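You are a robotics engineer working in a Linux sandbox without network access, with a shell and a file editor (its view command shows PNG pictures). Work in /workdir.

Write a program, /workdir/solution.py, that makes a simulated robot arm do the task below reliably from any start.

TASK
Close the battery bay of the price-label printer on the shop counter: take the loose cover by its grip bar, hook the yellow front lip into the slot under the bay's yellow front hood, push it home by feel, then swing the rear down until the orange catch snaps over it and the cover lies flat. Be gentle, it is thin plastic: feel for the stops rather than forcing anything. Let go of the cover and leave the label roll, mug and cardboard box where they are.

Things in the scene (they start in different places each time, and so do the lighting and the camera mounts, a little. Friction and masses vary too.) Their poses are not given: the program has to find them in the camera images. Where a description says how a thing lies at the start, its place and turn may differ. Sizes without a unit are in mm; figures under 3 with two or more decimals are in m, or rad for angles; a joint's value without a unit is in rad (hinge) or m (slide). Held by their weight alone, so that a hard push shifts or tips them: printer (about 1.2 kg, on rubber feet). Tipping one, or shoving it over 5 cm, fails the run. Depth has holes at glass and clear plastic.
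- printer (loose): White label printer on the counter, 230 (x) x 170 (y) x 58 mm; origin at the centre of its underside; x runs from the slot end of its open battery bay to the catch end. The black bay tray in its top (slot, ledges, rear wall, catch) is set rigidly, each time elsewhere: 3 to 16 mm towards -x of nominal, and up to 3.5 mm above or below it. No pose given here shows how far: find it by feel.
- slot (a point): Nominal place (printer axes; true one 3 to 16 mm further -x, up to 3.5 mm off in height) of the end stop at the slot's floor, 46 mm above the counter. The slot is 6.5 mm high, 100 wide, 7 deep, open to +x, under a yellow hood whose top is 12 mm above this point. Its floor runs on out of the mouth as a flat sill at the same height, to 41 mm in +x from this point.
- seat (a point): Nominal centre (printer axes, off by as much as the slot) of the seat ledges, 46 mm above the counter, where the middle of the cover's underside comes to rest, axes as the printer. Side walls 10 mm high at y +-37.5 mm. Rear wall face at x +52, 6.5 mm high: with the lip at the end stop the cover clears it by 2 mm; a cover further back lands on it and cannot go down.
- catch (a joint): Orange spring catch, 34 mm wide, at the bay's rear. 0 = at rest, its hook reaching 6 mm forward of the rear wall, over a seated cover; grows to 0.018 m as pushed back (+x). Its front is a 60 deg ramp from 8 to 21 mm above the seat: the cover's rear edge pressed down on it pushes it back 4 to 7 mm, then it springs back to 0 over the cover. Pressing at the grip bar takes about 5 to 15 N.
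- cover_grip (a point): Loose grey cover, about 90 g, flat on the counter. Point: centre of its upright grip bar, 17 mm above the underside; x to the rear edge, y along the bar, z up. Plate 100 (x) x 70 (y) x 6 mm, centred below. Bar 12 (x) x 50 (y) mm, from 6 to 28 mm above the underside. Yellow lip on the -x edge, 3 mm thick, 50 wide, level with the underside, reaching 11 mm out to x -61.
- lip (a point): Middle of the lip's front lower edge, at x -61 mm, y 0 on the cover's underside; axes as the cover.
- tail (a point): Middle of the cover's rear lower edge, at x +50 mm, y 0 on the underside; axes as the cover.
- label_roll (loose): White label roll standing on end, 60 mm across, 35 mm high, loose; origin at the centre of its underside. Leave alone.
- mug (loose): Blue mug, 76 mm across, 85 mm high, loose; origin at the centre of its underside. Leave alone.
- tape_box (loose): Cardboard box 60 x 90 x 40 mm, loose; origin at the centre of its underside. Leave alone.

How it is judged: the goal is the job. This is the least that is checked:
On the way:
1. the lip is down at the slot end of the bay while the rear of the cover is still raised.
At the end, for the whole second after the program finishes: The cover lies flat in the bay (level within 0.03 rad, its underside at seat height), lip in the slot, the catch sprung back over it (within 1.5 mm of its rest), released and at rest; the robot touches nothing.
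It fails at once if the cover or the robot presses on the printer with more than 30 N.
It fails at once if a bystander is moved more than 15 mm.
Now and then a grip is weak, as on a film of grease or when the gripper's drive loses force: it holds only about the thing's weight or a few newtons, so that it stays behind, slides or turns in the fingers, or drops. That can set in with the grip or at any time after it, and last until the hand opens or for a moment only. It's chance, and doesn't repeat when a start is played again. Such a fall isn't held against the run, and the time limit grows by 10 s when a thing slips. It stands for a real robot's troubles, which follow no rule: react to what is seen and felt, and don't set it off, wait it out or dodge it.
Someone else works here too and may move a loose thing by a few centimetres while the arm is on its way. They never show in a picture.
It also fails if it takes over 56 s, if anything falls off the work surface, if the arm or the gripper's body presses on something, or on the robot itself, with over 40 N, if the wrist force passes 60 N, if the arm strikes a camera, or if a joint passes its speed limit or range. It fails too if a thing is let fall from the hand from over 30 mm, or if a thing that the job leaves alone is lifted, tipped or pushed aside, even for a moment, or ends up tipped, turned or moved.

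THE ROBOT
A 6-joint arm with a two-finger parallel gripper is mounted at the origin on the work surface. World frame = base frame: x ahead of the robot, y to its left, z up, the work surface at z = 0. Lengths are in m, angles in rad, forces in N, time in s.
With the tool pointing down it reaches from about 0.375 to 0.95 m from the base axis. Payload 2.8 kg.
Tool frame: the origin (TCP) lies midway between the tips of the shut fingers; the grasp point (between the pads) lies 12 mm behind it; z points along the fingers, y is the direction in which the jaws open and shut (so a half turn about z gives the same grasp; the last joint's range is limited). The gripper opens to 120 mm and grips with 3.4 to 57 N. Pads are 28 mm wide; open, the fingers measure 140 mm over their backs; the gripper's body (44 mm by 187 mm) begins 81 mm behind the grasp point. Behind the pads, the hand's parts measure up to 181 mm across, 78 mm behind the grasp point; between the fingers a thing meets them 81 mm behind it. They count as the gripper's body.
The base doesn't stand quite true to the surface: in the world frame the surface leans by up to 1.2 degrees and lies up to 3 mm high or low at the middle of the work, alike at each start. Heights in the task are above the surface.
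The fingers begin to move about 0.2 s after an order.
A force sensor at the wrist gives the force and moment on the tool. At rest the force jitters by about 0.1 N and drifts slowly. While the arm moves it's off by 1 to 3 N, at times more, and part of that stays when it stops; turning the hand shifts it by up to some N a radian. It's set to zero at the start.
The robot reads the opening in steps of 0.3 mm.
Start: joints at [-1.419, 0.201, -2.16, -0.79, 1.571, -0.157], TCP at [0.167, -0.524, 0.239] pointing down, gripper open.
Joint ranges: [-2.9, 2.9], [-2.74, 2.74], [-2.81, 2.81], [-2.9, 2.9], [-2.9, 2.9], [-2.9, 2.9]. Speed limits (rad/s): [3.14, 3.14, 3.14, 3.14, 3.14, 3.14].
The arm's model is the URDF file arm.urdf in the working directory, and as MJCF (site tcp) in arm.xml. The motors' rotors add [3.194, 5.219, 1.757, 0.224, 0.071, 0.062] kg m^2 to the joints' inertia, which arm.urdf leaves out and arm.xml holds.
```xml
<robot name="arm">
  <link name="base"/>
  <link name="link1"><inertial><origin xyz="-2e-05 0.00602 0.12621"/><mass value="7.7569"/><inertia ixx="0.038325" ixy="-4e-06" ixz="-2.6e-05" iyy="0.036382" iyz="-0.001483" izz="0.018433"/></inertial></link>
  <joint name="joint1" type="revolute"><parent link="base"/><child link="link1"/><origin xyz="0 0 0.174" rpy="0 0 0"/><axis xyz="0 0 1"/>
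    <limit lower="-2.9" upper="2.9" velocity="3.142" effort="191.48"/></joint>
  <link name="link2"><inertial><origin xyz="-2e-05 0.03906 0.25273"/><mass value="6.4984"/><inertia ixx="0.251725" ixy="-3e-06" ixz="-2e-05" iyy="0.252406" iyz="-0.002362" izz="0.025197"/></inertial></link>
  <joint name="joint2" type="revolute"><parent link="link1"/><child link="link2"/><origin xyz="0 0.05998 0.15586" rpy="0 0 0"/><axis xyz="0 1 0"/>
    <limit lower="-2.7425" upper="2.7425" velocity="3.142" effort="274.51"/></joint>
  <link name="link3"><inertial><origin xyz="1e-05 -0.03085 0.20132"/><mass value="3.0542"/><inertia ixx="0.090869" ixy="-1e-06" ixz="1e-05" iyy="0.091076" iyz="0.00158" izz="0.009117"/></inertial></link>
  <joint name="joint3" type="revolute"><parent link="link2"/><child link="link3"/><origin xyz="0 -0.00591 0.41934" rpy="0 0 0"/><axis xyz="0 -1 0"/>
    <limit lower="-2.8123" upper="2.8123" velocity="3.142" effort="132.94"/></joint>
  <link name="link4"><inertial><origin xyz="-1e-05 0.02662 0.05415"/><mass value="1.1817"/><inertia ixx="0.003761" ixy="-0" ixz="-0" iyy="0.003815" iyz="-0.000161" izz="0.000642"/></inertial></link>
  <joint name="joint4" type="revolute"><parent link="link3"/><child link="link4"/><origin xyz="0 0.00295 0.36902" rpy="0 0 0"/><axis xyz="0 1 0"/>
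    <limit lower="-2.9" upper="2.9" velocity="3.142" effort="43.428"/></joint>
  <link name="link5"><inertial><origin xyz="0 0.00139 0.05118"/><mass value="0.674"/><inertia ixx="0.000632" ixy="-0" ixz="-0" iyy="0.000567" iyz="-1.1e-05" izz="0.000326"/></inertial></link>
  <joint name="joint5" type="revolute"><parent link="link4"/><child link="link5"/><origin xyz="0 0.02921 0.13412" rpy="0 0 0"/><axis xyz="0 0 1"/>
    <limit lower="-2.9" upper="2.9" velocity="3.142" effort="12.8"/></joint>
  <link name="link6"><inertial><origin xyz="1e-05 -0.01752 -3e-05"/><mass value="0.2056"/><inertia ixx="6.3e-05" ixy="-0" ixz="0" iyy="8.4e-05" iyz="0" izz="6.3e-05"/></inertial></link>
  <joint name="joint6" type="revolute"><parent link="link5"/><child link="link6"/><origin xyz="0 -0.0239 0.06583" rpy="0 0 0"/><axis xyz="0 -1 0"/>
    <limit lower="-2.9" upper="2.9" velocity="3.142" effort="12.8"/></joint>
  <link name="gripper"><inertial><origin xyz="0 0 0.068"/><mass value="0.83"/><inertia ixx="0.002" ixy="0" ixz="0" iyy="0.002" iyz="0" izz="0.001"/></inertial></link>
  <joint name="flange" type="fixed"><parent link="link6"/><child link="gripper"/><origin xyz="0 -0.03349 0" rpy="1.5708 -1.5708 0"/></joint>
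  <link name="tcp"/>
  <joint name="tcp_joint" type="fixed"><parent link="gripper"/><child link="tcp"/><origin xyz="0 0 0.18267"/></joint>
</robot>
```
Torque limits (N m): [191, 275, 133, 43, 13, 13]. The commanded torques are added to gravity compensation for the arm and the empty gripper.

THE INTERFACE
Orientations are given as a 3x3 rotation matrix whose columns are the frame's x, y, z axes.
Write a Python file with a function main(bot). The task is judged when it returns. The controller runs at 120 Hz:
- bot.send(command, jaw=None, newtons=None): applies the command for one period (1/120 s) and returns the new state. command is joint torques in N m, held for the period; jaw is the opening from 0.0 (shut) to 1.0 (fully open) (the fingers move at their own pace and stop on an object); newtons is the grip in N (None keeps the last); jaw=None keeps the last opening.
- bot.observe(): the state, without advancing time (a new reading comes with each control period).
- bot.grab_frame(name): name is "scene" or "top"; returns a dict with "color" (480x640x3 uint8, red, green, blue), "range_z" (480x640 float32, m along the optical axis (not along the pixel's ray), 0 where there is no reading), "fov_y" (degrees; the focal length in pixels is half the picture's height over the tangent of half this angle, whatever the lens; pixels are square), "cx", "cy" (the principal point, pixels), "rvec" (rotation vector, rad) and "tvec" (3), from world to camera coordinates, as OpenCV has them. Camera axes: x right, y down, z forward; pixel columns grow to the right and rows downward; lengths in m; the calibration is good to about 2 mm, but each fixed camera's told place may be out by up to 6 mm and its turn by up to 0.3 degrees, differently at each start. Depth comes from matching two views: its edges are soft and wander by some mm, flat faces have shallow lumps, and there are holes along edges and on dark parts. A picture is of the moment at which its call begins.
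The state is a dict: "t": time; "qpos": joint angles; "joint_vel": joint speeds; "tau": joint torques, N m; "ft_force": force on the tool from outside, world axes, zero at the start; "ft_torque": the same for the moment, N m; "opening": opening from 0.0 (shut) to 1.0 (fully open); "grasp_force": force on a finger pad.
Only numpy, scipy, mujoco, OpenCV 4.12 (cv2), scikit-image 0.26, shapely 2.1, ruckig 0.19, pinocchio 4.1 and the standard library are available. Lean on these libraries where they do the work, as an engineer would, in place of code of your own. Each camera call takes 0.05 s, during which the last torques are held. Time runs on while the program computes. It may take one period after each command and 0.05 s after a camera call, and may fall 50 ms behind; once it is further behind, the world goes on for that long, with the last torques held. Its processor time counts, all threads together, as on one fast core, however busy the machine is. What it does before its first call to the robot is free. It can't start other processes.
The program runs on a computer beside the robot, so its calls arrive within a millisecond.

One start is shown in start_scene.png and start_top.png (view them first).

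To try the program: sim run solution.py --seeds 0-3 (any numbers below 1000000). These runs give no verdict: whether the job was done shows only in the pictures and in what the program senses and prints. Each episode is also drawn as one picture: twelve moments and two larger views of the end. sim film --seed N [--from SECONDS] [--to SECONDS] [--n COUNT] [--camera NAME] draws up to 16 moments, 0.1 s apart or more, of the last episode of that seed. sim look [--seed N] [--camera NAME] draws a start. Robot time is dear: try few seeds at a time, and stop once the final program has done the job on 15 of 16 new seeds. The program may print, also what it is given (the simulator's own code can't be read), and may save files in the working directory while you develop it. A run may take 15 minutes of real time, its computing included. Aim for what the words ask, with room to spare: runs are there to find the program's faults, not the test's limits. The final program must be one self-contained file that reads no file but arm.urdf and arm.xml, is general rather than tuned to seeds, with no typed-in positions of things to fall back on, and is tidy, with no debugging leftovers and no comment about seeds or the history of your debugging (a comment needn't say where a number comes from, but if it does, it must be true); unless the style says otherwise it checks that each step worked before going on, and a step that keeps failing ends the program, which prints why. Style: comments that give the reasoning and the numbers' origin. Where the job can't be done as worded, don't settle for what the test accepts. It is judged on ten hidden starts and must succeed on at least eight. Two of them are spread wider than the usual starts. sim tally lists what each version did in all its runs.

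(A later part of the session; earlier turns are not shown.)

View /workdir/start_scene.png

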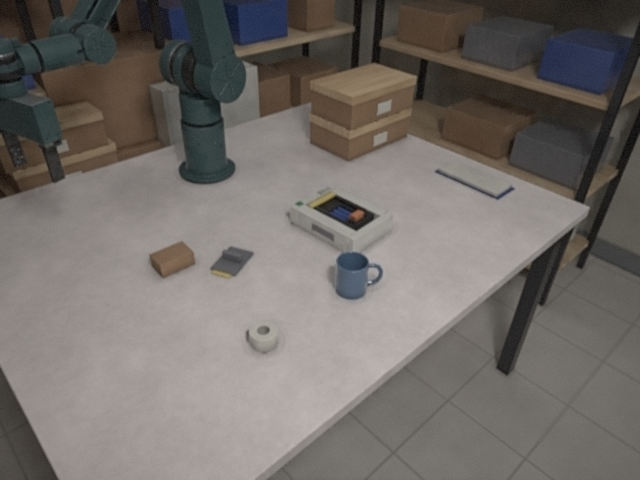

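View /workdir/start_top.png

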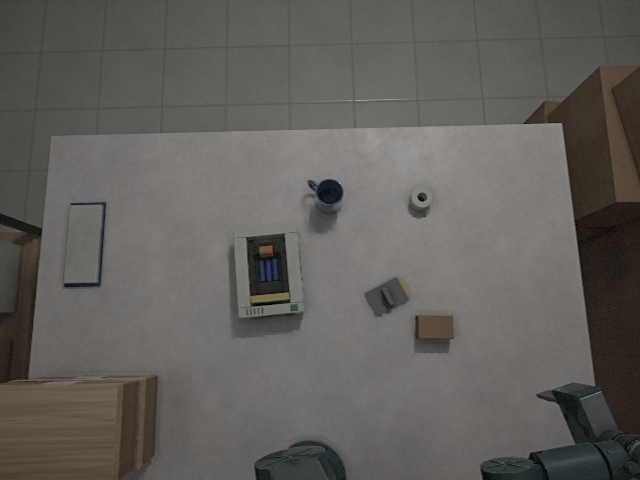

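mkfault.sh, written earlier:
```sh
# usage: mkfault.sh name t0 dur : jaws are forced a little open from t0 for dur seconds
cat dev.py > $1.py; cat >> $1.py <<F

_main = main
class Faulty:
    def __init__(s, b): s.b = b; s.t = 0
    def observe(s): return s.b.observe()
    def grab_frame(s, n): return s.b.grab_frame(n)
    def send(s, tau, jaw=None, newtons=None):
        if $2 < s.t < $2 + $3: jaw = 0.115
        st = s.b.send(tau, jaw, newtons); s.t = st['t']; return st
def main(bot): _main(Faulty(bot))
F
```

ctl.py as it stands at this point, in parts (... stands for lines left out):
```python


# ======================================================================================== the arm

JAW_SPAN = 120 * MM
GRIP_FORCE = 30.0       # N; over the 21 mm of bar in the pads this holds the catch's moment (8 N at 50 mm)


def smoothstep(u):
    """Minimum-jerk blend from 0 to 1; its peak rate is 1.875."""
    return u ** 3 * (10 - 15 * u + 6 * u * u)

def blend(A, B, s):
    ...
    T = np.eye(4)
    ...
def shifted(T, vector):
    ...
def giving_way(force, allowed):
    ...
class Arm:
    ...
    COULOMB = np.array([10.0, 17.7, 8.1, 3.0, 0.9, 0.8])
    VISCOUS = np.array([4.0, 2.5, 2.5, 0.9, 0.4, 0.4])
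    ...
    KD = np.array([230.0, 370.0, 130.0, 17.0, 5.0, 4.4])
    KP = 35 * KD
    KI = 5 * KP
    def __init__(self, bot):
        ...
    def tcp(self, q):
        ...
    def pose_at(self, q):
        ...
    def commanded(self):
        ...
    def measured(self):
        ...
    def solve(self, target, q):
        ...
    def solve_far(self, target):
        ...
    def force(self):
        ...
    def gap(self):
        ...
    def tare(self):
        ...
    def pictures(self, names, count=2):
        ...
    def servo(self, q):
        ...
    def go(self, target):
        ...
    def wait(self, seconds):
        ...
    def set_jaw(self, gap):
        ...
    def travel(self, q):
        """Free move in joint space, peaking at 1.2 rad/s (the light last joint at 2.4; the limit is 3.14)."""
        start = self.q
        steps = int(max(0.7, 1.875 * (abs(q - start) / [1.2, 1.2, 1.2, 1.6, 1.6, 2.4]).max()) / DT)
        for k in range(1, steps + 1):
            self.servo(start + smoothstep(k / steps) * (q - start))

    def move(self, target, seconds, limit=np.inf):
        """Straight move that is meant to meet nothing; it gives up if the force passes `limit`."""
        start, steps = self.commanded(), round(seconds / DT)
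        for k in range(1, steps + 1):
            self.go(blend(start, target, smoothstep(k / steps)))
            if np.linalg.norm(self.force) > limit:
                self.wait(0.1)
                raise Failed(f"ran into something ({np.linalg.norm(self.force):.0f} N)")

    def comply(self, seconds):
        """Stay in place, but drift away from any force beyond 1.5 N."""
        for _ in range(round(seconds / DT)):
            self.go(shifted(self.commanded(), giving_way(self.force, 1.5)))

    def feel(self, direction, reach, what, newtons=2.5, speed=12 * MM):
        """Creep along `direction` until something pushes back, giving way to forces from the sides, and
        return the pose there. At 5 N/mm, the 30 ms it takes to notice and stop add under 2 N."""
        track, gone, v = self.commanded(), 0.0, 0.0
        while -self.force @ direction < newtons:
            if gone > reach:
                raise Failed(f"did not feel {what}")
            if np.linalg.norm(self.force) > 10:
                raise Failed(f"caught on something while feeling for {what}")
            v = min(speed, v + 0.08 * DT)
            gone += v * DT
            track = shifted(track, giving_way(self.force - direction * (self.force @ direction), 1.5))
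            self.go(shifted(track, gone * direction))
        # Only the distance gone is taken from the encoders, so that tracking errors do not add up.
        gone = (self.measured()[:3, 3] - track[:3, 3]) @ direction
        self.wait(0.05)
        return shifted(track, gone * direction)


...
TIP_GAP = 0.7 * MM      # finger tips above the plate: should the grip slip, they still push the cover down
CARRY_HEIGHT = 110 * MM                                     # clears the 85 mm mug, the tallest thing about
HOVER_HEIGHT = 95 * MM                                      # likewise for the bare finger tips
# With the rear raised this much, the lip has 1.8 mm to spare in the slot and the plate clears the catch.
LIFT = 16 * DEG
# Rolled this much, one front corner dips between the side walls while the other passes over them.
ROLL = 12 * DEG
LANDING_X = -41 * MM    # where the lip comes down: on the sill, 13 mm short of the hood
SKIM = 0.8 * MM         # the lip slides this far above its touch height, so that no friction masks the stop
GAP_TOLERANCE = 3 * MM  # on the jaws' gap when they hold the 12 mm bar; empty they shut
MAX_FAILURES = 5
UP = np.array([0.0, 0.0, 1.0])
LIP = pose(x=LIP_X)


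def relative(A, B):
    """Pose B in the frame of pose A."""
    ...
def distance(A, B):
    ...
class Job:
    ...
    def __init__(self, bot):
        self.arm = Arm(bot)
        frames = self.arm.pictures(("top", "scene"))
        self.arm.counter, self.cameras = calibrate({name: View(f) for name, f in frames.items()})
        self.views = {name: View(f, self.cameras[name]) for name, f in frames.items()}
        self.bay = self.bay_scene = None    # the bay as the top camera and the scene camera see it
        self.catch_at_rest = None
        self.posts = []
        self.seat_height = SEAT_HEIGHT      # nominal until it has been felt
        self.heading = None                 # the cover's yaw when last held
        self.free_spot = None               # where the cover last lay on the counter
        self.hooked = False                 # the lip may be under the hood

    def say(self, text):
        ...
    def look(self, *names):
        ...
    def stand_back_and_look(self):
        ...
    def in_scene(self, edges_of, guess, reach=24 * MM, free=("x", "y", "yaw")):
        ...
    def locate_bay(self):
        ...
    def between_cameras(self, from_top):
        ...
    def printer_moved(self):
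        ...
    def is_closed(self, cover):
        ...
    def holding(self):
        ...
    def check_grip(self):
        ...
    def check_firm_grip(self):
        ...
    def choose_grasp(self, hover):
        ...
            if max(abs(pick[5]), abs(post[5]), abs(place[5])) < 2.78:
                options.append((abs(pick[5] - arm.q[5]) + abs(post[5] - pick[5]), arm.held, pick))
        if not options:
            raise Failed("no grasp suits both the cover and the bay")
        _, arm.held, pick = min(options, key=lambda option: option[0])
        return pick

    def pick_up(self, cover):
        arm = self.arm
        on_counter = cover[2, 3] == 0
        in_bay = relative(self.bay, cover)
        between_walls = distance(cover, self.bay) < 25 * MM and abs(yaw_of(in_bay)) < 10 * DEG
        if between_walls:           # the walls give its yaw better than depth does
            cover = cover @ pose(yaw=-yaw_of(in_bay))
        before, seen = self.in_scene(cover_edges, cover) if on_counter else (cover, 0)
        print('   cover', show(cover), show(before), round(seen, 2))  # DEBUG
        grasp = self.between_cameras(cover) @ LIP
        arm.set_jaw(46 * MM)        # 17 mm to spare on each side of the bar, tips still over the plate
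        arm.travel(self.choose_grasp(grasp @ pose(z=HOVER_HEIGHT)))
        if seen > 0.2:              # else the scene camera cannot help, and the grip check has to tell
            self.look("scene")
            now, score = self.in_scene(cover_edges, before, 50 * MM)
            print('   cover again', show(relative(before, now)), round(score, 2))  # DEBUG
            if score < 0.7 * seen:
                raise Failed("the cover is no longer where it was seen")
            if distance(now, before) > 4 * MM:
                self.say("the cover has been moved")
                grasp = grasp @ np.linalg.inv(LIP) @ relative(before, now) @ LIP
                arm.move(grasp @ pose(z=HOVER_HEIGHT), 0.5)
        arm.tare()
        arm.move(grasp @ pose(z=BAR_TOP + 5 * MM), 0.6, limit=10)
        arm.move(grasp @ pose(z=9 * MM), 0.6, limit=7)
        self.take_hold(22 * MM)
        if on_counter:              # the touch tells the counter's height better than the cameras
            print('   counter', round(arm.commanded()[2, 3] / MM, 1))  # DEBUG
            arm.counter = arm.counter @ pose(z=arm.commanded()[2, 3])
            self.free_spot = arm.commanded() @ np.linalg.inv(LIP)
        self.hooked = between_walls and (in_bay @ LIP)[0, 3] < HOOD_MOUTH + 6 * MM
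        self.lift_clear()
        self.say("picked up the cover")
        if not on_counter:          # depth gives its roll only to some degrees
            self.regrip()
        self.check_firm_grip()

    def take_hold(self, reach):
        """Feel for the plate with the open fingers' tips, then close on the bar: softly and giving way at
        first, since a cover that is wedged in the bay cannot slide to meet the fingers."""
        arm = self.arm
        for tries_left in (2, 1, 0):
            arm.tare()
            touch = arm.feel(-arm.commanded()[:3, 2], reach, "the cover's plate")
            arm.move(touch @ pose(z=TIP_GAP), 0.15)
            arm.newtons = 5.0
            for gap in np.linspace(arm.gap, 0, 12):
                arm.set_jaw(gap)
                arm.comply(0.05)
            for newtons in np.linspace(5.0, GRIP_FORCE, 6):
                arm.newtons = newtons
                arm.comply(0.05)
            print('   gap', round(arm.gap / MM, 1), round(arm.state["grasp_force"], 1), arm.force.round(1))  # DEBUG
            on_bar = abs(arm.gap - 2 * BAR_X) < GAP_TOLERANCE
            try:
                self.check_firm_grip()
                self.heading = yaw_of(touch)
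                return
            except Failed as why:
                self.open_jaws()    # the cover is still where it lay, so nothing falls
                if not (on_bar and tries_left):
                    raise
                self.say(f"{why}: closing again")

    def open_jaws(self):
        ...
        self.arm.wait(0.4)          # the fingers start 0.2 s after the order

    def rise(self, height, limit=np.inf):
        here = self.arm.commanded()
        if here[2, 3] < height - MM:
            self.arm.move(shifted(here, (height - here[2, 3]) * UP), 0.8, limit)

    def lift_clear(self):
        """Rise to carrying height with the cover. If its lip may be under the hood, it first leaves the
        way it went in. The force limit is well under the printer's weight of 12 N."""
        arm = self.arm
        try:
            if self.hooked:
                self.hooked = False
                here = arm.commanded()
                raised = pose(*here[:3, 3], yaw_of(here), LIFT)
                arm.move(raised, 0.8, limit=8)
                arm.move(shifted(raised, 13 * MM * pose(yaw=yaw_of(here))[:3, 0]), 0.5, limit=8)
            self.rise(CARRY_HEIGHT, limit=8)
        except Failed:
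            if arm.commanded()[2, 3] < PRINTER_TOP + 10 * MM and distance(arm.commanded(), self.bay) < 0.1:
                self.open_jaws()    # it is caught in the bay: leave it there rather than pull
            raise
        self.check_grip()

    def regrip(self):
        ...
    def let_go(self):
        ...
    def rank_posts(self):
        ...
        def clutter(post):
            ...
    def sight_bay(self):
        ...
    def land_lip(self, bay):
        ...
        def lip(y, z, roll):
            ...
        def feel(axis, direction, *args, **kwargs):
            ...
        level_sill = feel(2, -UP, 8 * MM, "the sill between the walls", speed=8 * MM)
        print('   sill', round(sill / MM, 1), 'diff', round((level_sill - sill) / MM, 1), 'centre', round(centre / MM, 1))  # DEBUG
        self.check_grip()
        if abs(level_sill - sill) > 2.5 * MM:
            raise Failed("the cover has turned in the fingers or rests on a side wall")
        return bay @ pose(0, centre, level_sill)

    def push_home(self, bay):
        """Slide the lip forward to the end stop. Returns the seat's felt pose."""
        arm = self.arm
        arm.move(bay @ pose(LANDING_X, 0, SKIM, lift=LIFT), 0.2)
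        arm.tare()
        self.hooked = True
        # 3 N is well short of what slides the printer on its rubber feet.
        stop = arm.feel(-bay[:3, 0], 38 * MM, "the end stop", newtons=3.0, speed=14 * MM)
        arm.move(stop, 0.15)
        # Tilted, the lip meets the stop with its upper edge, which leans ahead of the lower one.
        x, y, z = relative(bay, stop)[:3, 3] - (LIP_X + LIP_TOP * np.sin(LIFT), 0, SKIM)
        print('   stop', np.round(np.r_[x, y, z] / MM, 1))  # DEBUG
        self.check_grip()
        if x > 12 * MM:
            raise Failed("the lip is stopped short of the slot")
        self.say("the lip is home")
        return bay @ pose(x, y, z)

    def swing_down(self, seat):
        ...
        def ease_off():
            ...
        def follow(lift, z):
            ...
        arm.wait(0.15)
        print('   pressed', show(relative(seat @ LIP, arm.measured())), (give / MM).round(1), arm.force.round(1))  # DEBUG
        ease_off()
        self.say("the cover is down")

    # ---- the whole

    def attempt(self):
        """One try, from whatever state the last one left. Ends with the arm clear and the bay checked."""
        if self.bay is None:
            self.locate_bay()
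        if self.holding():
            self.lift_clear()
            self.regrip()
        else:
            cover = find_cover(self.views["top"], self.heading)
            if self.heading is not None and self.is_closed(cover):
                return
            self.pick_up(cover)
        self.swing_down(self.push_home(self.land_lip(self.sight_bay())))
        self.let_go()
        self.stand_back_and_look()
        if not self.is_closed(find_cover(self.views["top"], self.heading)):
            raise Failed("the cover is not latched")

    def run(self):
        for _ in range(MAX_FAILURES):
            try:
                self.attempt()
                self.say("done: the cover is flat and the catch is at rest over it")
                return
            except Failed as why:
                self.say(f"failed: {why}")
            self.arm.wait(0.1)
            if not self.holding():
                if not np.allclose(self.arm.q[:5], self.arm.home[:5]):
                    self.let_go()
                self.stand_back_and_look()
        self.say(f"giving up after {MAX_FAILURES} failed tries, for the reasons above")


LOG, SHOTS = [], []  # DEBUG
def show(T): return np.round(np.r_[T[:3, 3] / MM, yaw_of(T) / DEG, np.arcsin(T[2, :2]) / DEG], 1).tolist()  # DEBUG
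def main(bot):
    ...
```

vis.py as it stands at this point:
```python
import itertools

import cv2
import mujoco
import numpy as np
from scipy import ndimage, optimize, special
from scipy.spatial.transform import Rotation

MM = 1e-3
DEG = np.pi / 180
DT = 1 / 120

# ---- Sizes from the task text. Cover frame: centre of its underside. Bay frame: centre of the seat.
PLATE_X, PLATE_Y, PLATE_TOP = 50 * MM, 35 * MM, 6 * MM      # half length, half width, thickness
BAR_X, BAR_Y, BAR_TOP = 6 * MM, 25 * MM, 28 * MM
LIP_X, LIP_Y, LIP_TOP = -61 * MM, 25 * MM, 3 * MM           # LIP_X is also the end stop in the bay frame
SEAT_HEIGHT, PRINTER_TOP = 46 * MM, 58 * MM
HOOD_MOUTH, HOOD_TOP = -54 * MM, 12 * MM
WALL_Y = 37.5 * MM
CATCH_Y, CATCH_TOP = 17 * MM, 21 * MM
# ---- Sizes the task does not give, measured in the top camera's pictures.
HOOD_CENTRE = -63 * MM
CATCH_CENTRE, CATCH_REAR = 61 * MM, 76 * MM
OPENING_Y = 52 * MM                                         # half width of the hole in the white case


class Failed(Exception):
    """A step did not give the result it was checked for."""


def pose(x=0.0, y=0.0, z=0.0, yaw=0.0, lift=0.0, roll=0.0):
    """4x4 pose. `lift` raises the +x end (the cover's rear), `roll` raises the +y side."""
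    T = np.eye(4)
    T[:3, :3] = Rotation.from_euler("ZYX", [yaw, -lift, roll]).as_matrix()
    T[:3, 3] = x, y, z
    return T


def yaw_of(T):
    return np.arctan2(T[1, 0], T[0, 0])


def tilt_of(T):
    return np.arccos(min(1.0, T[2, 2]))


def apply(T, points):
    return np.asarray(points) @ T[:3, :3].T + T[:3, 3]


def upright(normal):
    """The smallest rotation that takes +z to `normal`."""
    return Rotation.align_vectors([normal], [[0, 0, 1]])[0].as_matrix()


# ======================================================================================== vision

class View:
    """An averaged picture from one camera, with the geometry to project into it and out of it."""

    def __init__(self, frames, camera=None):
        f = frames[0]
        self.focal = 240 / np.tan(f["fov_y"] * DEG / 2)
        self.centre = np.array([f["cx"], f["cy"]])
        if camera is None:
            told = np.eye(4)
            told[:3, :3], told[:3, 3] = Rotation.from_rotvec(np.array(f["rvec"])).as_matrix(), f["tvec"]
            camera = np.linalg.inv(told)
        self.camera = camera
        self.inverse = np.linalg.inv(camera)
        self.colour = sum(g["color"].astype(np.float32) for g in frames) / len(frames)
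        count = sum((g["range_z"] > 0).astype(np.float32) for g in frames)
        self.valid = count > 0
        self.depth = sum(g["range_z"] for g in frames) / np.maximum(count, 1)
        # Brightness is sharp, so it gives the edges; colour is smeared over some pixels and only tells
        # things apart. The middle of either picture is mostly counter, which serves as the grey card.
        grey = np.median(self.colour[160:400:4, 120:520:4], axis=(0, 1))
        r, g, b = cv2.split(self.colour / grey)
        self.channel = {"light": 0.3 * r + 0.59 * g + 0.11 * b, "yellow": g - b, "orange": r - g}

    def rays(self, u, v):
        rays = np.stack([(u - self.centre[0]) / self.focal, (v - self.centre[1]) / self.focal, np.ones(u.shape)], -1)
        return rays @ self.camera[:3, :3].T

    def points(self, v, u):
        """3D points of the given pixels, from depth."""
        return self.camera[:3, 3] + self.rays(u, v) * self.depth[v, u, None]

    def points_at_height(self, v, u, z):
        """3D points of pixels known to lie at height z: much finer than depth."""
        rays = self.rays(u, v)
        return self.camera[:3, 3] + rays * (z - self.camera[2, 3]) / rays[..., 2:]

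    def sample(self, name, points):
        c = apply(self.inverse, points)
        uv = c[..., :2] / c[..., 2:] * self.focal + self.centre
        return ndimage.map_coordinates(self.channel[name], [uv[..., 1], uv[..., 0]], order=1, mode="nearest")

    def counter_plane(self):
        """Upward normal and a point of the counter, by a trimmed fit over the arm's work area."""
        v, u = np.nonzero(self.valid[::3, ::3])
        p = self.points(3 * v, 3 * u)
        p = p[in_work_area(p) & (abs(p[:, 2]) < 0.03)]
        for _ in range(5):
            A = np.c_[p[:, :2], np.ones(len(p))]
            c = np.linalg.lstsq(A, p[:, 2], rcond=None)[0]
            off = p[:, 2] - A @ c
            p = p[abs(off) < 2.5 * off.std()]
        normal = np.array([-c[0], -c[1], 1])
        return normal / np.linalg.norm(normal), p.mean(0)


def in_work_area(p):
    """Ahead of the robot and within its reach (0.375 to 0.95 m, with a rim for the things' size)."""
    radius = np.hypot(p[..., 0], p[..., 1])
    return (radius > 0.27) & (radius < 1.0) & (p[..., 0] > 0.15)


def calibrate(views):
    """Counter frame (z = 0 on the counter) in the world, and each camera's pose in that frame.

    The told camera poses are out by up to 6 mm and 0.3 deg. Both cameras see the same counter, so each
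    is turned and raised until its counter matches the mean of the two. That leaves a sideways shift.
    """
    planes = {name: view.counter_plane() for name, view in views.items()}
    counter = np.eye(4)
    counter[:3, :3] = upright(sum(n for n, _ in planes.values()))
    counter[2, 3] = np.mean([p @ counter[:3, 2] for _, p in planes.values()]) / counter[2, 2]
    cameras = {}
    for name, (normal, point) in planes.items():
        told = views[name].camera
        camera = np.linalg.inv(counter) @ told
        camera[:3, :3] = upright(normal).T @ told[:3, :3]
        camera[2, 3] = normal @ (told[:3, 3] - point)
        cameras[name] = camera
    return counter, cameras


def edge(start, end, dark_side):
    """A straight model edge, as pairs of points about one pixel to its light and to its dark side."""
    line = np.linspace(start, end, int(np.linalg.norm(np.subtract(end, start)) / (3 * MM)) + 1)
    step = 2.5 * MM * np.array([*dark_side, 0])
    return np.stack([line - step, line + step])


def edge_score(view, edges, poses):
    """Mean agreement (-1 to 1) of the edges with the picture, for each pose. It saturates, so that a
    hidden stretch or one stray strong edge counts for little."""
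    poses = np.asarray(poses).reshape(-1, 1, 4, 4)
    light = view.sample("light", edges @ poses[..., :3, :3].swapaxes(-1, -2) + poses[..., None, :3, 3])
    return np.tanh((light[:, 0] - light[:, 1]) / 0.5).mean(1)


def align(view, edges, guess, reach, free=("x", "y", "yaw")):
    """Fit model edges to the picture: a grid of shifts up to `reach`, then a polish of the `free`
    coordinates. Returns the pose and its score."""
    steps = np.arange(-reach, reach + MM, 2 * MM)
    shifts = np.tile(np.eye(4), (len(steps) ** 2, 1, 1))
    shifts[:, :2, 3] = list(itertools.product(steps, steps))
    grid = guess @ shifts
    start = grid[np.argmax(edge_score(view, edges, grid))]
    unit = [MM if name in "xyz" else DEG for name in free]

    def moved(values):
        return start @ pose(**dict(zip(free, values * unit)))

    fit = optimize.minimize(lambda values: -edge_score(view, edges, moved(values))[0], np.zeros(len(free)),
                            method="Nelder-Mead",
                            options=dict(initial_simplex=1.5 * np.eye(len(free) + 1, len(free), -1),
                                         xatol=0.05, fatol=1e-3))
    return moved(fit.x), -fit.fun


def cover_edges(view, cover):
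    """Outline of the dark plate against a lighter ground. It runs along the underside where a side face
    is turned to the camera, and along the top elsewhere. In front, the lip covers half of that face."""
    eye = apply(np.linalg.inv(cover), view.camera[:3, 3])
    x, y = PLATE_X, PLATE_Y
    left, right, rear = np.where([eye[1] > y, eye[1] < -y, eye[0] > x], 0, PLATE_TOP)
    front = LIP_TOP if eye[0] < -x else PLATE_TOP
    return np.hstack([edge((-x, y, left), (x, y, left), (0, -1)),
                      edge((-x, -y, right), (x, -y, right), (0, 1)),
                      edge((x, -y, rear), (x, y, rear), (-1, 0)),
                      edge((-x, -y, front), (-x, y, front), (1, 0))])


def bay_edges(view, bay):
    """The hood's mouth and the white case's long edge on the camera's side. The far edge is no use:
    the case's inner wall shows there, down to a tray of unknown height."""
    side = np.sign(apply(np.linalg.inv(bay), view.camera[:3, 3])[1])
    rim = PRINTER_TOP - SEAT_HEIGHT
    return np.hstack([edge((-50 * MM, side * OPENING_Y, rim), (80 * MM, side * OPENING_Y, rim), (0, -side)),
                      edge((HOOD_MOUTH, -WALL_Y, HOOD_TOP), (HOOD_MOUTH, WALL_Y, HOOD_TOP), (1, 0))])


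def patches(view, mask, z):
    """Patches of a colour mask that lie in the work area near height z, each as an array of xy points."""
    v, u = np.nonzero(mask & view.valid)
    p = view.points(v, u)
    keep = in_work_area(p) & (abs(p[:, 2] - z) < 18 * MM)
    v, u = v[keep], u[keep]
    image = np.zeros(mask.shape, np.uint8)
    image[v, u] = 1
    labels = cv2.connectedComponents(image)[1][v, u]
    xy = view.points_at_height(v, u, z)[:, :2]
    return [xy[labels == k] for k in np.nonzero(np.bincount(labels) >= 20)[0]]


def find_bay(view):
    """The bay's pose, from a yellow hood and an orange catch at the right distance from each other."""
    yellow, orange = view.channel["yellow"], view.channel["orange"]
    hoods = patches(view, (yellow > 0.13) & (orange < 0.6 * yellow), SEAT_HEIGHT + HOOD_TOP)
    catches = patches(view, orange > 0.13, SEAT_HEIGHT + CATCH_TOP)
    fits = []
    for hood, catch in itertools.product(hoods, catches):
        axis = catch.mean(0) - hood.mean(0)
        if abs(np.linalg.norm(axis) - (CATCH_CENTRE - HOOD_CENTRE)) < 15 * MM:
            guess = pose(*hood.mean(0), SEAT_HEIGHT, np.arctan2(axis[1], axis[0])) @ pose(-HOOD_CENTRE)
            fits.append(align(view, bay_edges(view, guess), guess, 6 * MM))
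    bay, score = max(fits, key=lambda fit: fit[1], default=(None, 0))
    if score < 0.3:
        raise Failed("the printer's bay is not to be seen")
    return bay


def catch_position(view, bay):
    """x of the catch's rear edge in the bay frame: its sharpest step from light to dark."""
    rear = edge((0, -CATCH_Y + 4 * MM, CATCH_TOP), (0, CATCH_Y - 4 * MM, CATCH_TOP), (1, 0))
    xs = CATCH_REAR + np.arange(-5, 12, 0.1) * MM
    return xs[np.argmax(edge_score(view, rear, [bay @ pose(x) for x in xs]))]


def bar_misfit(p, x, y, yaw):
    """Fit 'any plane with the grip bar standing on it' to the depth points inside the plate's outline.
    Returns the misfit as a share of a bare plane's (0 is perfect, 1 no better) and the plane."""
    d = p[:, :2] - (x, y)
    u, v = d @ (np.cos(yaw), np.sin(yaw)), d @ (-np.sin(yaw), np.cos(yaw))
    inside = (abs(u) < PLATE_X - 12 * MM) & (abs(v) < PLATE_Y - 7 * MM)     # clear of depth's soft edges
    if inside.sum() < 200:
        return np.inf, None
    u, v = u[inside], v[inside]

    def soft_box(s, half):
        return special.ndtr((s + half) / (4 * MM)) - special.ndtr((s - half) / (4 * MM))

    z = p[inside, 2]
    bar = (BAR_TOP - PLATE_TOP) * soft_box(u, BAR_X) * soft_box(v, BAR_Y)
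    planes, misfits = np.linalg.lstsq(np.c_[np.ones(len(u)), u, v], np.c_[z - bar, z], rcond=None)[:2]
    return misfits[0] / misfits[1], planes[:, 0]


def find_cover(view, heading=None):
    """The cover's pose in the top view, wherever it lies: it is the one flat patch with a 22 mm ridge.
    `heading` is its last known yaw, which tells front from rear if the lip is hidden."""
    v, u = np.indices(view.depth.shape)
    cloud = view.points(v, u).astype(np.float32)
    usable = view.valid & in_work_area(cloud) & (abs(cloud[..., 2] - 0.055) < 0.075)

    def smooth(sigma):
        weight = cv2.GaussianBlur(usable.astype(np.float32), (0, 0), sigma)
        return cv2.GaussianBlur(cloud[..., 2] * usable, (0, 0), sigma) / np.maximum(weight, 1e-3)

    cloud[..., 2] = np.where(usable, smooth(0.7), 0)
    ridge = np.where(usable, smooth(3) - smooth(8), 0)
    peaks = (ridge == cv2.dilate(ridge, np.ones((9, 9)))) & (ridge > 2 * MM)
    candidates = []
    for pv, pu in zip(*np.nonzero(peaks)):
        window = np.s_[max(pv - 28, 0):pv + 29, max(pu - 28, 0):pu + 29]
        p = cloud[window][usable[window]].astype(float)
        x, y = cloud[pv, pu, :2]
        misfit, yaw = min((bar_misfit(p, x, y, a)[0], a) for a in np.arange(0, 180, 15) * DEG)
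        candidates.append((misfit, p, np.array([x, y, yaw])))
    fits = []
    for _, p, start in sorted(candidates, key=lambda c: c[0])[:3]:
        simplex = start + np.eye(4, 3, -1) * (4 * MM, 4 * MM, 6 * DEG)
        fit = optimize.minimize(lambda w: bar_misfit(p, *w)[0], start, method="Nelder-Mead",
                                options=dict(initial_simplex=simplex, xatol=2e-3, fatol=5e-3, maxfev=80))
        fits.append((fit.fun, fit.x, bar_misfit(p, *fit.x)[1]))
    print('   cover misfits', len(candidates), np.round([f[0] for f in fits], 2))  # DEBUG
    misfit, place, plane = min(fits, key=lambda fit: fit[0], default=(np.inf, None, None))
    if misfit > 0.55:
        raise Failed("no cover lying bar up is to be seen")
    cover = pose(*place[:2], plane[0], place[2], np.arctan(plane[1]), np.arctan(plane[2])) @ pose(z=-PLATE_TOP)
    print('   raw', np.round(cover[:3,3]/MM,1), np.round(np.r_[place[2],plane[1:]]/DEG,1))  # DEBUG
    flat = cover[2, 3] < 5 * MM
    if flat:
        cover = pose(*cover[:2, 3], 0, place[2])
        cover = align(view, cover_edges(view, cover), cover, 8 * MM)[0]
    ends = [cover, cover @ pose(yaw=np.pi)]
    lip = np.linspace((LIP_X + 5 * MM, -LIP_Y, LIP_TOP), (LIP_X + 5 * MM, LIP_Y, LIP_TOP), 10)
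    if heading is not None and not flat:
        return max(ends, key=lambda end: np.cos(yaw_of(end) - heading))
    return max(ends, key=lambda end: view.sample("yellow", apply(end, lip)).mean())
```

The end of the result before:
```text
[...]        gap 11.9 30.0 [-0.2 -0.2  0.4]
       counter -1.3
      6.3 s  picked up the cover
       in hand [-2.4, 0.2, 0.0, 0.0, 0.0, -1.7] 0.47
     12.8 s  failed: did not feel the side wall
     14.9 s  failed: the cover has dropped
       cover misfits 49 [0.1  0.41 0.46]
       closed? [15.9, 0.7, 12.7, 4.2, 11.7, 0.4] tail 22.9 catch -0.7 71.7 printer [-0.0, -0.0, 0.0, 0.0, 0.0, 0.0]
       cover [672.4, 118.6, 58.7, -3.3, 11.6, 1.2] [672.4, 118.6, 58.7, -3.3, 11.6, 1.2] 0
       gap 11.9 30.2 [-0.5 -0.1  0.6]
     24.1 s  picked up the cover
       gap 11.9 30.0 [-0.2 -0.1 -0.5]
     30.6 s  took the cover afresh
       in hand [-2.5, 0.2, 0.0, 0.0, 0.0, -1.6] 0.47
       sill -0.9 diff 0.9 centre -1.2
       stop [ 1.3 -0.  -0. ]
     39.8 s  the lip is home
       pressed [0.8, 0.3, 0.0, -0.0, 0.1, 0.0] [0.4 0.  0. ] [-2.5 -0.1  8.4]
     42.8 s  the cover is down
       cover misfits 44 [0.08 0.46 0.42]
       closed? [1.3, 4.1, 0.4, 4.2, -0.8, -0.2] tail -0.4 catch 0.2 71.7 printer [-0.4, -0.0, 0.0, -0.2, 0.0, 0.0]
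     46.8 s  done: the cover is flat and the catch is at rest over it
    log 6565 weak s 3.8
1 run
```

```bash
cd /workdir; bash mkfault.sh f1 6.45 0.4;  bash mkfault.sh f2 7.85 0.4
cat dev.py > f3.py; cat >> f3.py <<'E'

_sw, _lb, once = Job.swing_down, Job.locate_bay, set()
def sw(self, seat):
    if 's' in once: return _sw(self, seat)
    once.add('s'); self.seat_height = seat[2, 3]; self.hooked = False
def lb(self):
    _lb(self)
    if 'b' not in once:
        once.add('b'); self.bay = shifted(self.bay, (.02, 0, 0)); self.bay_scene = shifted(self.bay_scene, (.02, 0, 0))
Job.swing_down, Job.locate_bay = sw, lb
E
for f in f1 f2 f3; do sim run $f.py --seeds 6 | grep -v -E "raw|cover again"; cp data/log_656*.pkl data/log_$f.pkl; rm data/log_656*; done
```

```text
seed 6: ran (33.92 s, 0.43 s of it while the program computed)
  peaks (forces smoothed over 0.04 s; joint_speed as a share of its limit): {'wrist_N': 7.94, 'joint_speed': 0.64}
  printed:
       bay [656.5, 118.8, 46.0, -3.2, 0.0, 0.0] [655.9, 119.4, 46.0, -3.0, 0.0, 0.0] 0.64
       post [-40.0, -270.0, 64.0, -3.2, 0.0, 0.0]
       cover misfits 48 [0.09 0.45 0.37]
       cover [544.4, -279.8, 0.0, -59.2, 0.0, 0.0] [544.9, -282.9, 0.0, -58.7, 0.0, 0.0] 0.47
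       gap 11.9 30.0 [-0.2 -0.2  0.4]
       counter -1.3
      6.4 s  picked up the cover
      7.1 s  failed: the grip is weak (0 N)
      7.2 s  failed: the bar is not between the fingers (gap 3 mm)
       cover misfits 51 [0.07 0.44 0.38]
       closed? [-33.3, -310.0, -46.0, -15.8, 0.0, 0.0] tail -46.0 catch 0.0 71.7 printer [-0.1, -0.0, 0.0, 0.0, 0.0, 0.0]
       cover [605.9, -188.9, 0.0, -19.0, 0.0, 0.0] [605.9, -191.5, 0.0, -19.3, 0.0, 0.0] 0.41
       gap 11.9 30.0 [-0.1  0.4  0.7]
       counter -0.1
     16.2 s  picked up the cover
       bay again [0.2, 0.0, 0.0, -0.1, 0.0, 0.0] 0.56
       in hand [-2.8, -1.0, 0.0, 0.0, 0.0, -1.5] 0.47
       bay again [0.0, -0.1, 0.0, -0.1, 0.0, 0.0] 0.46
       sill -0.7 diff 1.2 centre -1.3
       stop [ 1.2 -0.  -0. ]
     25.3 s  the lip is home
       pressed [0.7, 0.2, -0.0, 0.0, 0.1, 0.0] [0.3 0.  0. ] [-2.4 -0.2  8.7]
     28.3 s  the cover is down
       cover misfits 40 [0.07 0.39 0.46]
       closed? [1.5, 4.3, 0.4, 6.9, -1.1, -0.3] tail -1.1 catch 0.2 71.7 printer [-0.4, -0.0, 0.0, -0.1, 0.0, 0.0]
     32.3 s  done: the cover is flat and the catch is at rest over it
    log 6565 weak s 0.9
1 run
seed 6: ran (42.89 s, 0.49 s of it while the program computed)
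  peaks (forces smoothed over 0.04 s; joint_speed as a share of its limit): {'wrist_N': 7.62, 'joint_speed': 0.64}
  printed:
       bay [656.5, 118.8, 46.0, -3.2, 0.0, 0.0] [655.9, 119.4, 46.0, -3.0, 0.0, 0.0] 0.64
       post [-40.0, -270.0, 64.0, -3.2, 0.0, 0.0]
       cover misfits 48 [0.09 0.45 0.37]
       cover [544.4, -279.8, 0.0, -59.2, 0.0, 0.0] [544.9, -282.9, 0.0, -58.7, 0.0, 0.0] 0.47
       gap 11.9 30.0 [-0.2 -0.2  0.5]
       counter -1.3
      6.4 s  picked up the cover
       bay again [0.1, 0.0, 0.0, -0.0, 0.0, 0.0] 0.56
       in hand [-2.3, 0.2, 0.0, 0.0, -0.0, -1.7] 0.47
      8.6 s  failed: the bar is not between the fingers (gap 1 mm)
       cover misfits 46 [0.46 0.12 0.46]
       closed? [18.0, -58.6, 13.4, 2.3, -0.5, 2.3] tail 13.0 catch 0.0 71.7 printer [-0.1, -0.6, 0.0, -0.2, 0.0, 0.0]
       cover [670.9, 58.7, 59.4, -1.1, -0.5, 2.3] [670.9, 58.7, 59.4, -1.1, -0.5, 2.3] 0
       gap 11.9 29.9 [-0.3 -0.   0.9]
     18.8 s  picked up the cover
       gap 11.9 30.0 [ 0.2 -0.2 -0.1]
     25.2 s  took the cover afresh
       bay again [0.5, 0.0, 0.0, -0.1, 0.0, 0.0] 0.56
       in hand [-2.6, -3.4, 0.0, -0.0, -0.0, -1.7] 0.48
       bay again [0.1, -0.2, 0.0, -0.2, 0.0, 0.0] 0.46
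       sill -1.4 diff 1.7 centre -1.4
       stop [ 1.2 -0.  -0. ]
     34.2 s  the lip is home
       pressed [0.7, 0.5, -0.0, -0.0, 0.1, 0.1] [0.4 0.  0. ] [-2.5 -0.4  8.5]
     37.3 s  the cover is down
       cover misfits 39 [0.08 0.42 0.39]
       closed? [1.1, 3.3, 0.6, 5.2, 0.1, -1.1] tail 0.4 catch 0.2 71.7 printer [-0.4, -0.0, 0.0, -0.1, 0.0, 0.0]
     41.3 s  done: the cover is flat and the catch is at rest over it
    log 6565 weak s 1.2
1 run
seed 6: stopped at 56.00 s: out of time (56.0 s, 0.62 s of it while the program computed)
  peaks (forces smoothed over 0.04 s; joint_speed as a share of its limit): {'wrist_N': 10.3, 'joint_speed': 0.64}
  printed:
       bay [656.5, 118.8, 46.0, -3.2, 0.0, 0.0] [655.9, 119.4, 46.0, -3.0, 0.0, 0.0] 0.64
       post [-40.0, -270.0, 64.0, -3.2, 0.0, 0.0]
       cover misfits 48 [0.09 0.45 0.37]
       cover [544.4, -279.8, 0.0, -59.2, 0.0, 0.0] [544.9, -282.9, 0.0, -58.7, 0.0, 0.0] 0.47
       gap 11.9 30.0 [-0.2 -0.1  0.4]
       counter -1.3
      6.3 s  picked up the cover
       bay again [-19.9, -1.0, 0.0, -0.0, 0.0, 0.0] 0.56
      7.1 s  the printer has been moved
       bay [656.5, 118.7, 46.0, -3.1, 0.0, 0.0] [655.9, 119.4, 46.0, -3.0, 0.0, 0.0] 0.65
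       post [-40.0, -270.0, 64.0, -3.1, 0.0, 0.0]
       bay again [0.0, 0.0, 0.0, -0.0, 0.0, 0.0] 0.56
       in hand [-2.5, 0.4, -0.0, 0.0, 0.0, -1.5] 0.47
       bay again [-0.1, -0.2, 0.0, -0.2, 0.0, 0.0] 0.46
       sill -0.5 diff 1.0 centre -1.2
       stop [ 1.2 -0.  -0. ]
     19.2 s  the lip is home
       cover misfits 42 [0.09 0.44 0.47]
       closed? [-0.4, 2.2, 6.8, 9.8, 5.5, 0.1] tail 11.1 catch 2.6 71.6 printer [-0.4, 0.0, 0.0, -0.2, 0.0, 0.0]
     23.2 s  failed: the cover is not latched
       cover misfits 45 [0.08 0.43 0.48]
       closed? [0.8, 2.5, 7.3, 7.5, 6.5, -0.2] tail 12.4 catch 2.6 71.6 printer [-0.4, 0.0, 0.0, -0.2, 0.0, 0.0]
       cover [657.1, 121.3, 53.3, -3.2, 6.5, 0.6] [657.1, 121.3, 53.3, -3.2, 6.5, 0.6] 0
       gap 11.9 30.0 [1.3 0.1 2.3]
     31.9 s  failed: ran into something (9 N)
       cover misfits 41 [0.06 0.45 0.46]
       closed? [0.3, 2.0, 7.0, 3.5, 6.1, -0.5] tail 11.8 catch 1.8 71.6 printer [-0.4, 0.1, 0.0, -0.2, 0.0, 0.0]
       cover [656.4, 120.9, 53.0, -3.1, 6.1, -0.2] [656.4, 120.9, 53.0, -3.1, 6.1, -0.2] 0
       gap 11.9 30.0 [ 2.6 -0.   1.3]
     43.2 s  failed: ran into something (7 N)
       cover misfits 43 [0.09 0.47 0.44]
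       closed? [-0.5, 3.1, 6.5, 4.0, 6.4, 0.3] tail 11.5 catch 2.2 71.6 printer [-1.1, 0.0, 0.0, -0.0, 0.0, 0.0]
       cover [655.0, 121.9, 52.5, -3.1, 6.3, 0.7] [655.0, 121.9, 52.5, -3.1, 6.3, 0.7] 0
       gap 11.9 30.0 [ 3.9 -0.4  2.7]
     54.2 s  failed: ran into something (8 N)
1 run
cp: cannot stat 'data/log_656*.pkl': No such file or directory
rm: cannot remove 'data/log_656*': No such file or directory
```

```bash
cd /workdir; python - <<'E'
s=open('ctl.py').read()
def rep(a,b):
    global s
    assert a in s, a
    s=s.replace(a,b)
rep('''    def move(self, target, seconds, limit=np.inf):
        """Straight move that is meant to meet nothing; it gives up if the force passes `limit`."""
        start, steps = self.commanded(), round(seconds / DT)
        for k in range(1, steps + 1):
            self.go(blend(start, target, smoothstep(k / steps)))
''','''    def move(self, target, seconds, limit=np.inf, allowed=np.inf):
        """Straight move. It gives way to forces beyond `allowed`, and gives up if they pass `limit`."""
        start, steps, give = self.commanded(), round(seconds / DT), np.zeros(3)
        for k in range(1, steps + 1):
            give += giving_way(self.force, allowed)
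            self.go(shifted(blend(start, target, smoothstep(k / steps)), give))
''')
a=s.index("    def comply"); b=s.index("    def feel(self")
s=s[:a]+s[b:]
rep("arm.comply(0.05)","arm.move(arm.commanded(), 0.05, allowed=LIGHT)")
rep("(self.force @ direction), 1.5)","(self.force @ direction), LIGHT)")
rep('''GRIP_FORCE = 30.0''','''LIGHT = 1.5             # N; the least force that stands out from the wrist sensor's error in a slow move
GRIP_FORCE = 30.0''')
a=s.index("    def pick_up(self, cover):"); b=s.index("        before, seen = self.in_scene")
s=s[:a]+'''    def grasp(self, cover):
        """Go to the cover, as the top camera saw it, and take hold of its bar."""
        arm = self.arm
        on_counter = cover[2, 3] == 0
'''+s[b:]
a=s.index("        self.hooked = between_walls"); b=s.index("    def take_hold")
s=s[:a]+"\n"+s[b:]
rep('''    def lift_clear(self):''','''    def raise_rear(self):
        """Turn the cover about its lip to the tilt at which it passes the catch."""
        here = self.arm.commanded()
        self.arm.move(pose(*here[:3, 3], yaw_of(here), LIFT), 1.0, limit=8, allowed=LIGHT)

    def lift_clear(self):''')
rep('''                here = arm.commanded()
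                raised = pose(*here[:3, 3], yaw_of(here), LIFT)
                arm.move(raised, 0.8, limit=8)
                arm.move(shifted(raised, 13 * MM * pose(yaw=yaw_of(here))[:3, 0]), 0.5, limit=8)
''','''                self.raise_rear()
                arm.move(shifted(arm.commanded(), 13 * MM * self.bay[:3, 0]), 0.8, limit=8, allowed=LIGHT)
''')
rep('''    def push_home(self, bay):''','''    def find_sill_again(self):
        """For a cover taken hold of with its lip already on the sill. Returns the bay, as land_lip does."""
        arm, bay = self.arm, self.between_cameras(self.bay)
        self.raise_rear()
        _, y, z = relative(bay, arm.feel(-UP, 6 * MM, "the sill", speed=8 * MM))[:3, 3]
        return bay @ pose(0, y, z)

    def push_home(self, bay):''')
rep('''        arm.move(bay @ pose(LANDING_X, 0, SKIM, lift=LIFT), 0.2)
''','''        start = relative(bay, arm.commanded())[0, 3] + 1 * MM       # a little back, to tare free of the stop
        arm.move(bay @ pose(start, 0, SKIM, lift=LIFT), 0.2)
''')
a=s.index("    def attempt(self):"); b=s.index("    def run(self):")
s=s[:a]+'''    def bring_lip_to_sill(self, cover):
        """From a cover lying loose, wherever that is, to one held with its lip on the sill."""
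        in_bay = relative(self.bay, cover)
        x, y, z = (in_bay @ LIP)[:3, 3]
        in_line = abs(y) < 8 * MM and abs(yaw_of(in_bay)) < 15 * DEG and x > LIP_X - 8 * MM
        on_sill = in_line and x < SILL_END and abs(z + SEAT_HEIGHT - self.seat_height) < 4.5 * MM
        if on_sill:                 # the walls and the sill give its yaw and roll better than depth does
            cover = pose(*cover[:3, 3], yaw_of(self.bay), np.arcsin(cover[2, 0]))
        self.grasp(cover)
        self.hooked = on_sill and x < HOOD_MOUTH + 6 * MM
        if on_sill and not self.resumed:
            self.resumed = True     # if carrying on from here fails too, start over next time
            return self.find_sill_again()
        self.lift_clear()
        self.say("picked up the cover")
        if cover[2, 3] != 0:        # off the counter, depth gives its roll only to some degrees
            self.regrip()
        self.check_firm_grip()
        return self.land_lip(self.sight_bay())

    def attempt(self):
        """One try, from whatever state the last one left. Ends with the arm clear and the bay checked."""
        if self.bay is None:
            self.locate_bay()
        if self.holding():
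            self.lift_clear()
            self.regrip()
            bay = self.land_lip(self.sight_bay())
        else:
            cover = find_cover(self.views["top"], self.heading)
            if self.heading is not None and self.is_closed(cover):
                return
            bay = self.bring_lip_to_sill(cover)
        self.swing_down(self.push_home(bay))
        self.let_go()
        self.stand_back_and_look()
        if not self.is_closed(find_cover(self.views["top"], self.heading)):
            raise Failed("the cover is not latched")

'''+s[b:]
rep('''        self.hooked = False                 # the lip may be under the hood
''','''        self.hooked = False                 # the lip may be under the hood
        self.resumed = False                # a cover left lying in the bay has been carried on with
''')
rep('''                if not np.allclose(self.arm.q[:5], self.arm.home[:5]):
                    self.let_go()
''','''                self.hooked = False
                if not np.allclose(self.arm.q[:5], self.arm.home[:5]):
                    self.let_go()
''')
rep("MAX_FAILURES = 5","MAX_FAILURES = 6")
open('ctl.py','w').write(s)
s=open('vis.py').read()
rep("WALL_Y = 37.5 * MM","SILL_END, WALL_Y = -20 * MM, 37.5 * MM")
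open('vis.py','w').write(s)
E
cat vis.py ctl.py > dev.py
cat dev.py > f3.py; cat >> f3.py <<'E'

_sw, once = Job.swing_down, set()
def sw(self, seat):
    if 's' in once: return _sw(self, seat)
    once.add('s'); self.seat_height = seat[2, 3]; self.hooked = False
Job.swing_down = sw
E
cp f3.py f4.py; sed -i 's/self.resumed = False/self.resumed = True/' f4.py
bash mkfault.sh f2 11.3 3.0
for f in f3 f4 f2; do sim run $f.py --seeds 7 | grep -v -E "raw|again \[|misfits"; done
```

```text
seed 7: stopped at 56.00 s: out of time (56.0 s, 0.68 s of it while the program computed)
  peaks (forces smoothed over 0.04 s; joint_speed as a share of its limit): {'wrist_N': 12.1, 'joint_speed': 0.46}
  printed:
       bay [558.7, 129.6, 46.0, -8.6, 0.0, 0.0] [564.7, 134.6, 46.0, -8.8, 0.0, 0.0] 0.62
       post [0.0, -270.0, 64.0, -8.6, 0.0, 0.0]
       cover [547.0, -155.8, 0.0, 6.5, 0.0, 0.0] [552.2, -152.2, 0.0, 6.6, 0.0, 0.0] 0.32
       gap 11.9 30.0 [0.  0.1 0.3]
       counter -2.3
      6.8 s  picked up the cover
       in hand [-1.2, 1.5, 0.0, 0.0, 0.0, -2.4] 0.45
       sill 1.0 diff 1.3 centre -0.8
       stop [-0.4 -0.   0. ]
     15.9 s  the lip is home
       closed? [-1.9, 2.4, 10.7, -4.0, 6.7, -0.3] tail 14.2 catch 0.4 72.1 printer [0.2, -0.0, 0.0, -0.0, 0.0, 0.0]
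     20.0 s  failed: the cover is not latched
       closed? [-2.5, 2.5, 10.7, -7.9, 7.7, -1.0] tail 15.1 catch 0.4 72.1 printer [0.2, 0.0, 0.0, -0.0, 0.0, 0.0]
       cover [556.7, 132.4, 56.7, -16.5, 7.7, -1.0] [556.7, 132.4, 56.7, -16.5, 7.7, -1.0] 0
       gap 12.9 28.4 [ 4.3 -3.7  3.1]
     28.2 s  failed: ran into something (10 N)
       closed? [1.2, -1.3, 14.0, -9.9, 9.6, 1.0] tail 20.0 catch 0.1 72.1 printer [-5.5, 4.0, 0.0, -1.7, 0.0, 0.0]
       cover [554.8, 132.9, 60.0, -20.3, 9.6, 1.0] [554.8, 132.9, 60.0, -20.3, 9.6, 1.0] 0
       gap 12.9 28.6 [-2.3 -5.4  2.2]
     39.4 s  failed: ran into something (8 N)
       closed? [0.5, -1.5, 13.8, -14.5, 11.4, 1.3] tail 21.4 catch 0.3 72.1 printer [-6.3, 9.4, 0.0, -3.0, 0.0, 0.0]
       cover [554.1, 138.3, 59.8, -26.2, 11.4, 1.3] [554.1, 138.3, 59.8, -26.2, 11.4, 1.3] 0
       gap 12.7 28.8 [ 2.9 -6.   2.3]
     50.6 s  failed: ran into something (9 N)
       closed? [1.5, -5.6, 15.2, -15.1, 13.2, -0.5] tail 24.3 catch 0.3 72.1 printer [-10.7, 15.0, 0.0, -4.9, 0.0, 0.0]
       cover [550.5, 140.2, 61.2, -28.7, 13.2, -0.5] [550.5, 140.2, 61.2, -28.7, 13.2, -0.5] 0
1 run
seed 7: ran (56.26 s, 0.55 s of it while the program computed)
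  peaks (forces smoothed over 0.04 s; joint_speed as a share of its limit): {'wrist_N': 8.15, 'joint_speed': 0.57}
  printed:
       bay [558.7, 129.6, 46.0, -8.6, 0.0, 0.0] [564.7, 134.6, 46.0, -8.8, 0.0, 0.0] 0.62
       post [0.0, -270.0, 64.0, -8.6, 0.0, 0.0]
       cover [547.0, -155.8, 0.0, 6.5, 0.0, 0.0] [552.2, -152.2, 0.0, 6.6, 0.0, 0.0] 0.32
       gap 11.9 30.0 [0.1 0.1 0.2]
       counter -2.3
      6.8 s  picked up the cover
       in hand [-1.2, 1.5, 0.0, -0.0, 0.0, -2.4] 0.45
       sill 1.0 diff 1.4 centre -0.8
       stop [-0.5 -0.   0. ]
     15.9 s  the lip is home
       closed? [-2.7, 1.9, 11.1, -5.8, 7.6, -0.0] tail 15.4 catch 0.4 72.1 printer [0.3, 0.0, 0.0, -0.0, 0.0, 0.0]
     20.0 s  failed: the cover is not latched
       closed? [-2.6, 2.3, 10.5, -4.8, 7.7, -1.3] tail 14.9 catch 0.4 72.1 printer [0.2, 0.0, 0.0, -0.0, 0.0, 0.0]
       cover [556.7, 132.3, 56.5, -8.6, 7.7, 0.0] [556.7, 132.3, 56.5, -8.6, 7.7, 0.0] 0
       gap 11.9 30.0 [ 3.2 -0.3  2.7]
     30.1 s  picked up the cover
       gap 11.9 4.7 [-0.  -0.1 -0.3]
     36.1 s  the grip is weak (5 N): closing again
       gap 11.9 30.0 [-0.   0.1  0.1]
     38.3 s  took the cover afresh
       in hand [-1.3, -0.2, -0.0, -0.0, 0.0, -2.4] 0.45
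       sill 0.1 diff 1.7 centre -0.8
       stop [-0.5 -0.   0. ]
     47.6 s  the lip is home
       pressed [0.9, 0.4, 0.0, 0.0, 0.1, 0.1] [0.5 0.  0. ] [-1.7  0.3  9. ]
     50.6 s  the cover is down
       closed? [-0.4, 1.8, 4.1, -7.0, 0.8, 0.4] tail 3.1 catch -0.3 72.1 printer [0.2, -0.0, 0.0, -0.0, 0.0, 0.0]
     54.6 s  done: the cover is flat and the catch is at rest over it
    log 5586 weak s 1.3
1 run
seed 7: ran (48.87 s, 0.45 s of it while the program computed)
  peaks (forces smoothed over 0.04 s; joint_speed as a share of its limit): {'wrist_N': 8.61, 'joint_speed': 0.67}
  printed:
       bay [558.7, 129.6, 46.0, -8.6, 0.0, 0.0] [564.7, 134.6, 46.0, -8.8, 0.0, 0.0] 0.62
       post [0.0, -270.0, 64.0, -8.6, 0.0, 0.0]
       cover [547.0, -155.8, 0.0, 6.5, 0.0, 0.0] [552.2, -152.2, 0.0, 6.6, 0.0, 0.0] 0.32
       gap 11.9 30.0 [0.1 0.1 0.3]
       counter -2.3
      6.8 s  picked up the cover
       in hand [-1.1, 1.5, -0.0, 0.0, 0.0, -2.5] 0.45
     13.1 s  failed: did not feel the side wall
     15.0 s  failed: the cover has dropped
       closed? [18.7, 1.5, 17.3, -6.9, 13.1, 1.4] tail 28.7 catch -0.4 72.1 printer [0.0, 0.0, 0.0, 0.0, 0.0, 0.0]
       cover [577.3, 128.3, 63.3, -15.5, 13.1, 1.4] [577.3, 128.3, 63.3, -15.5, 13.1, 1.4] 0
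       gap 11.9 29.8 [-1.5 -3.6  1.3]
     24.7 s  picked up the cover
       gap 11.9 30.0 [-0.1 -0.1  0.1]
     31.0 s  took the cover afresh
       in hand [-1.2, -0.0, 0.0, 0.0, -0.0, -2.3] 0.45
       sill 0.3 diff 1.6 centre -0.9
       stop [-0.5 -0.   0. ]
     40.2 s  the lip is home
       pressed [1.0, 0.4, 0.0, 0.0, 0.1, 0.1] [0.5 0.  0. ] [-1.8 -0.3  8.9]
     43.2 s  the cover is down
       closed? [-1.3, 2.0, 2.9, -5.9, -0.4, 0.8] tail 0.6 catch -0.3 72.1 printer [0.2, -0.0, 0.0, -0.0, 0.0, 0.0]
     47.2 s  done: the cover is flat and the catch is at rest over it
    log 5586 weak s 3.8
1 run
```

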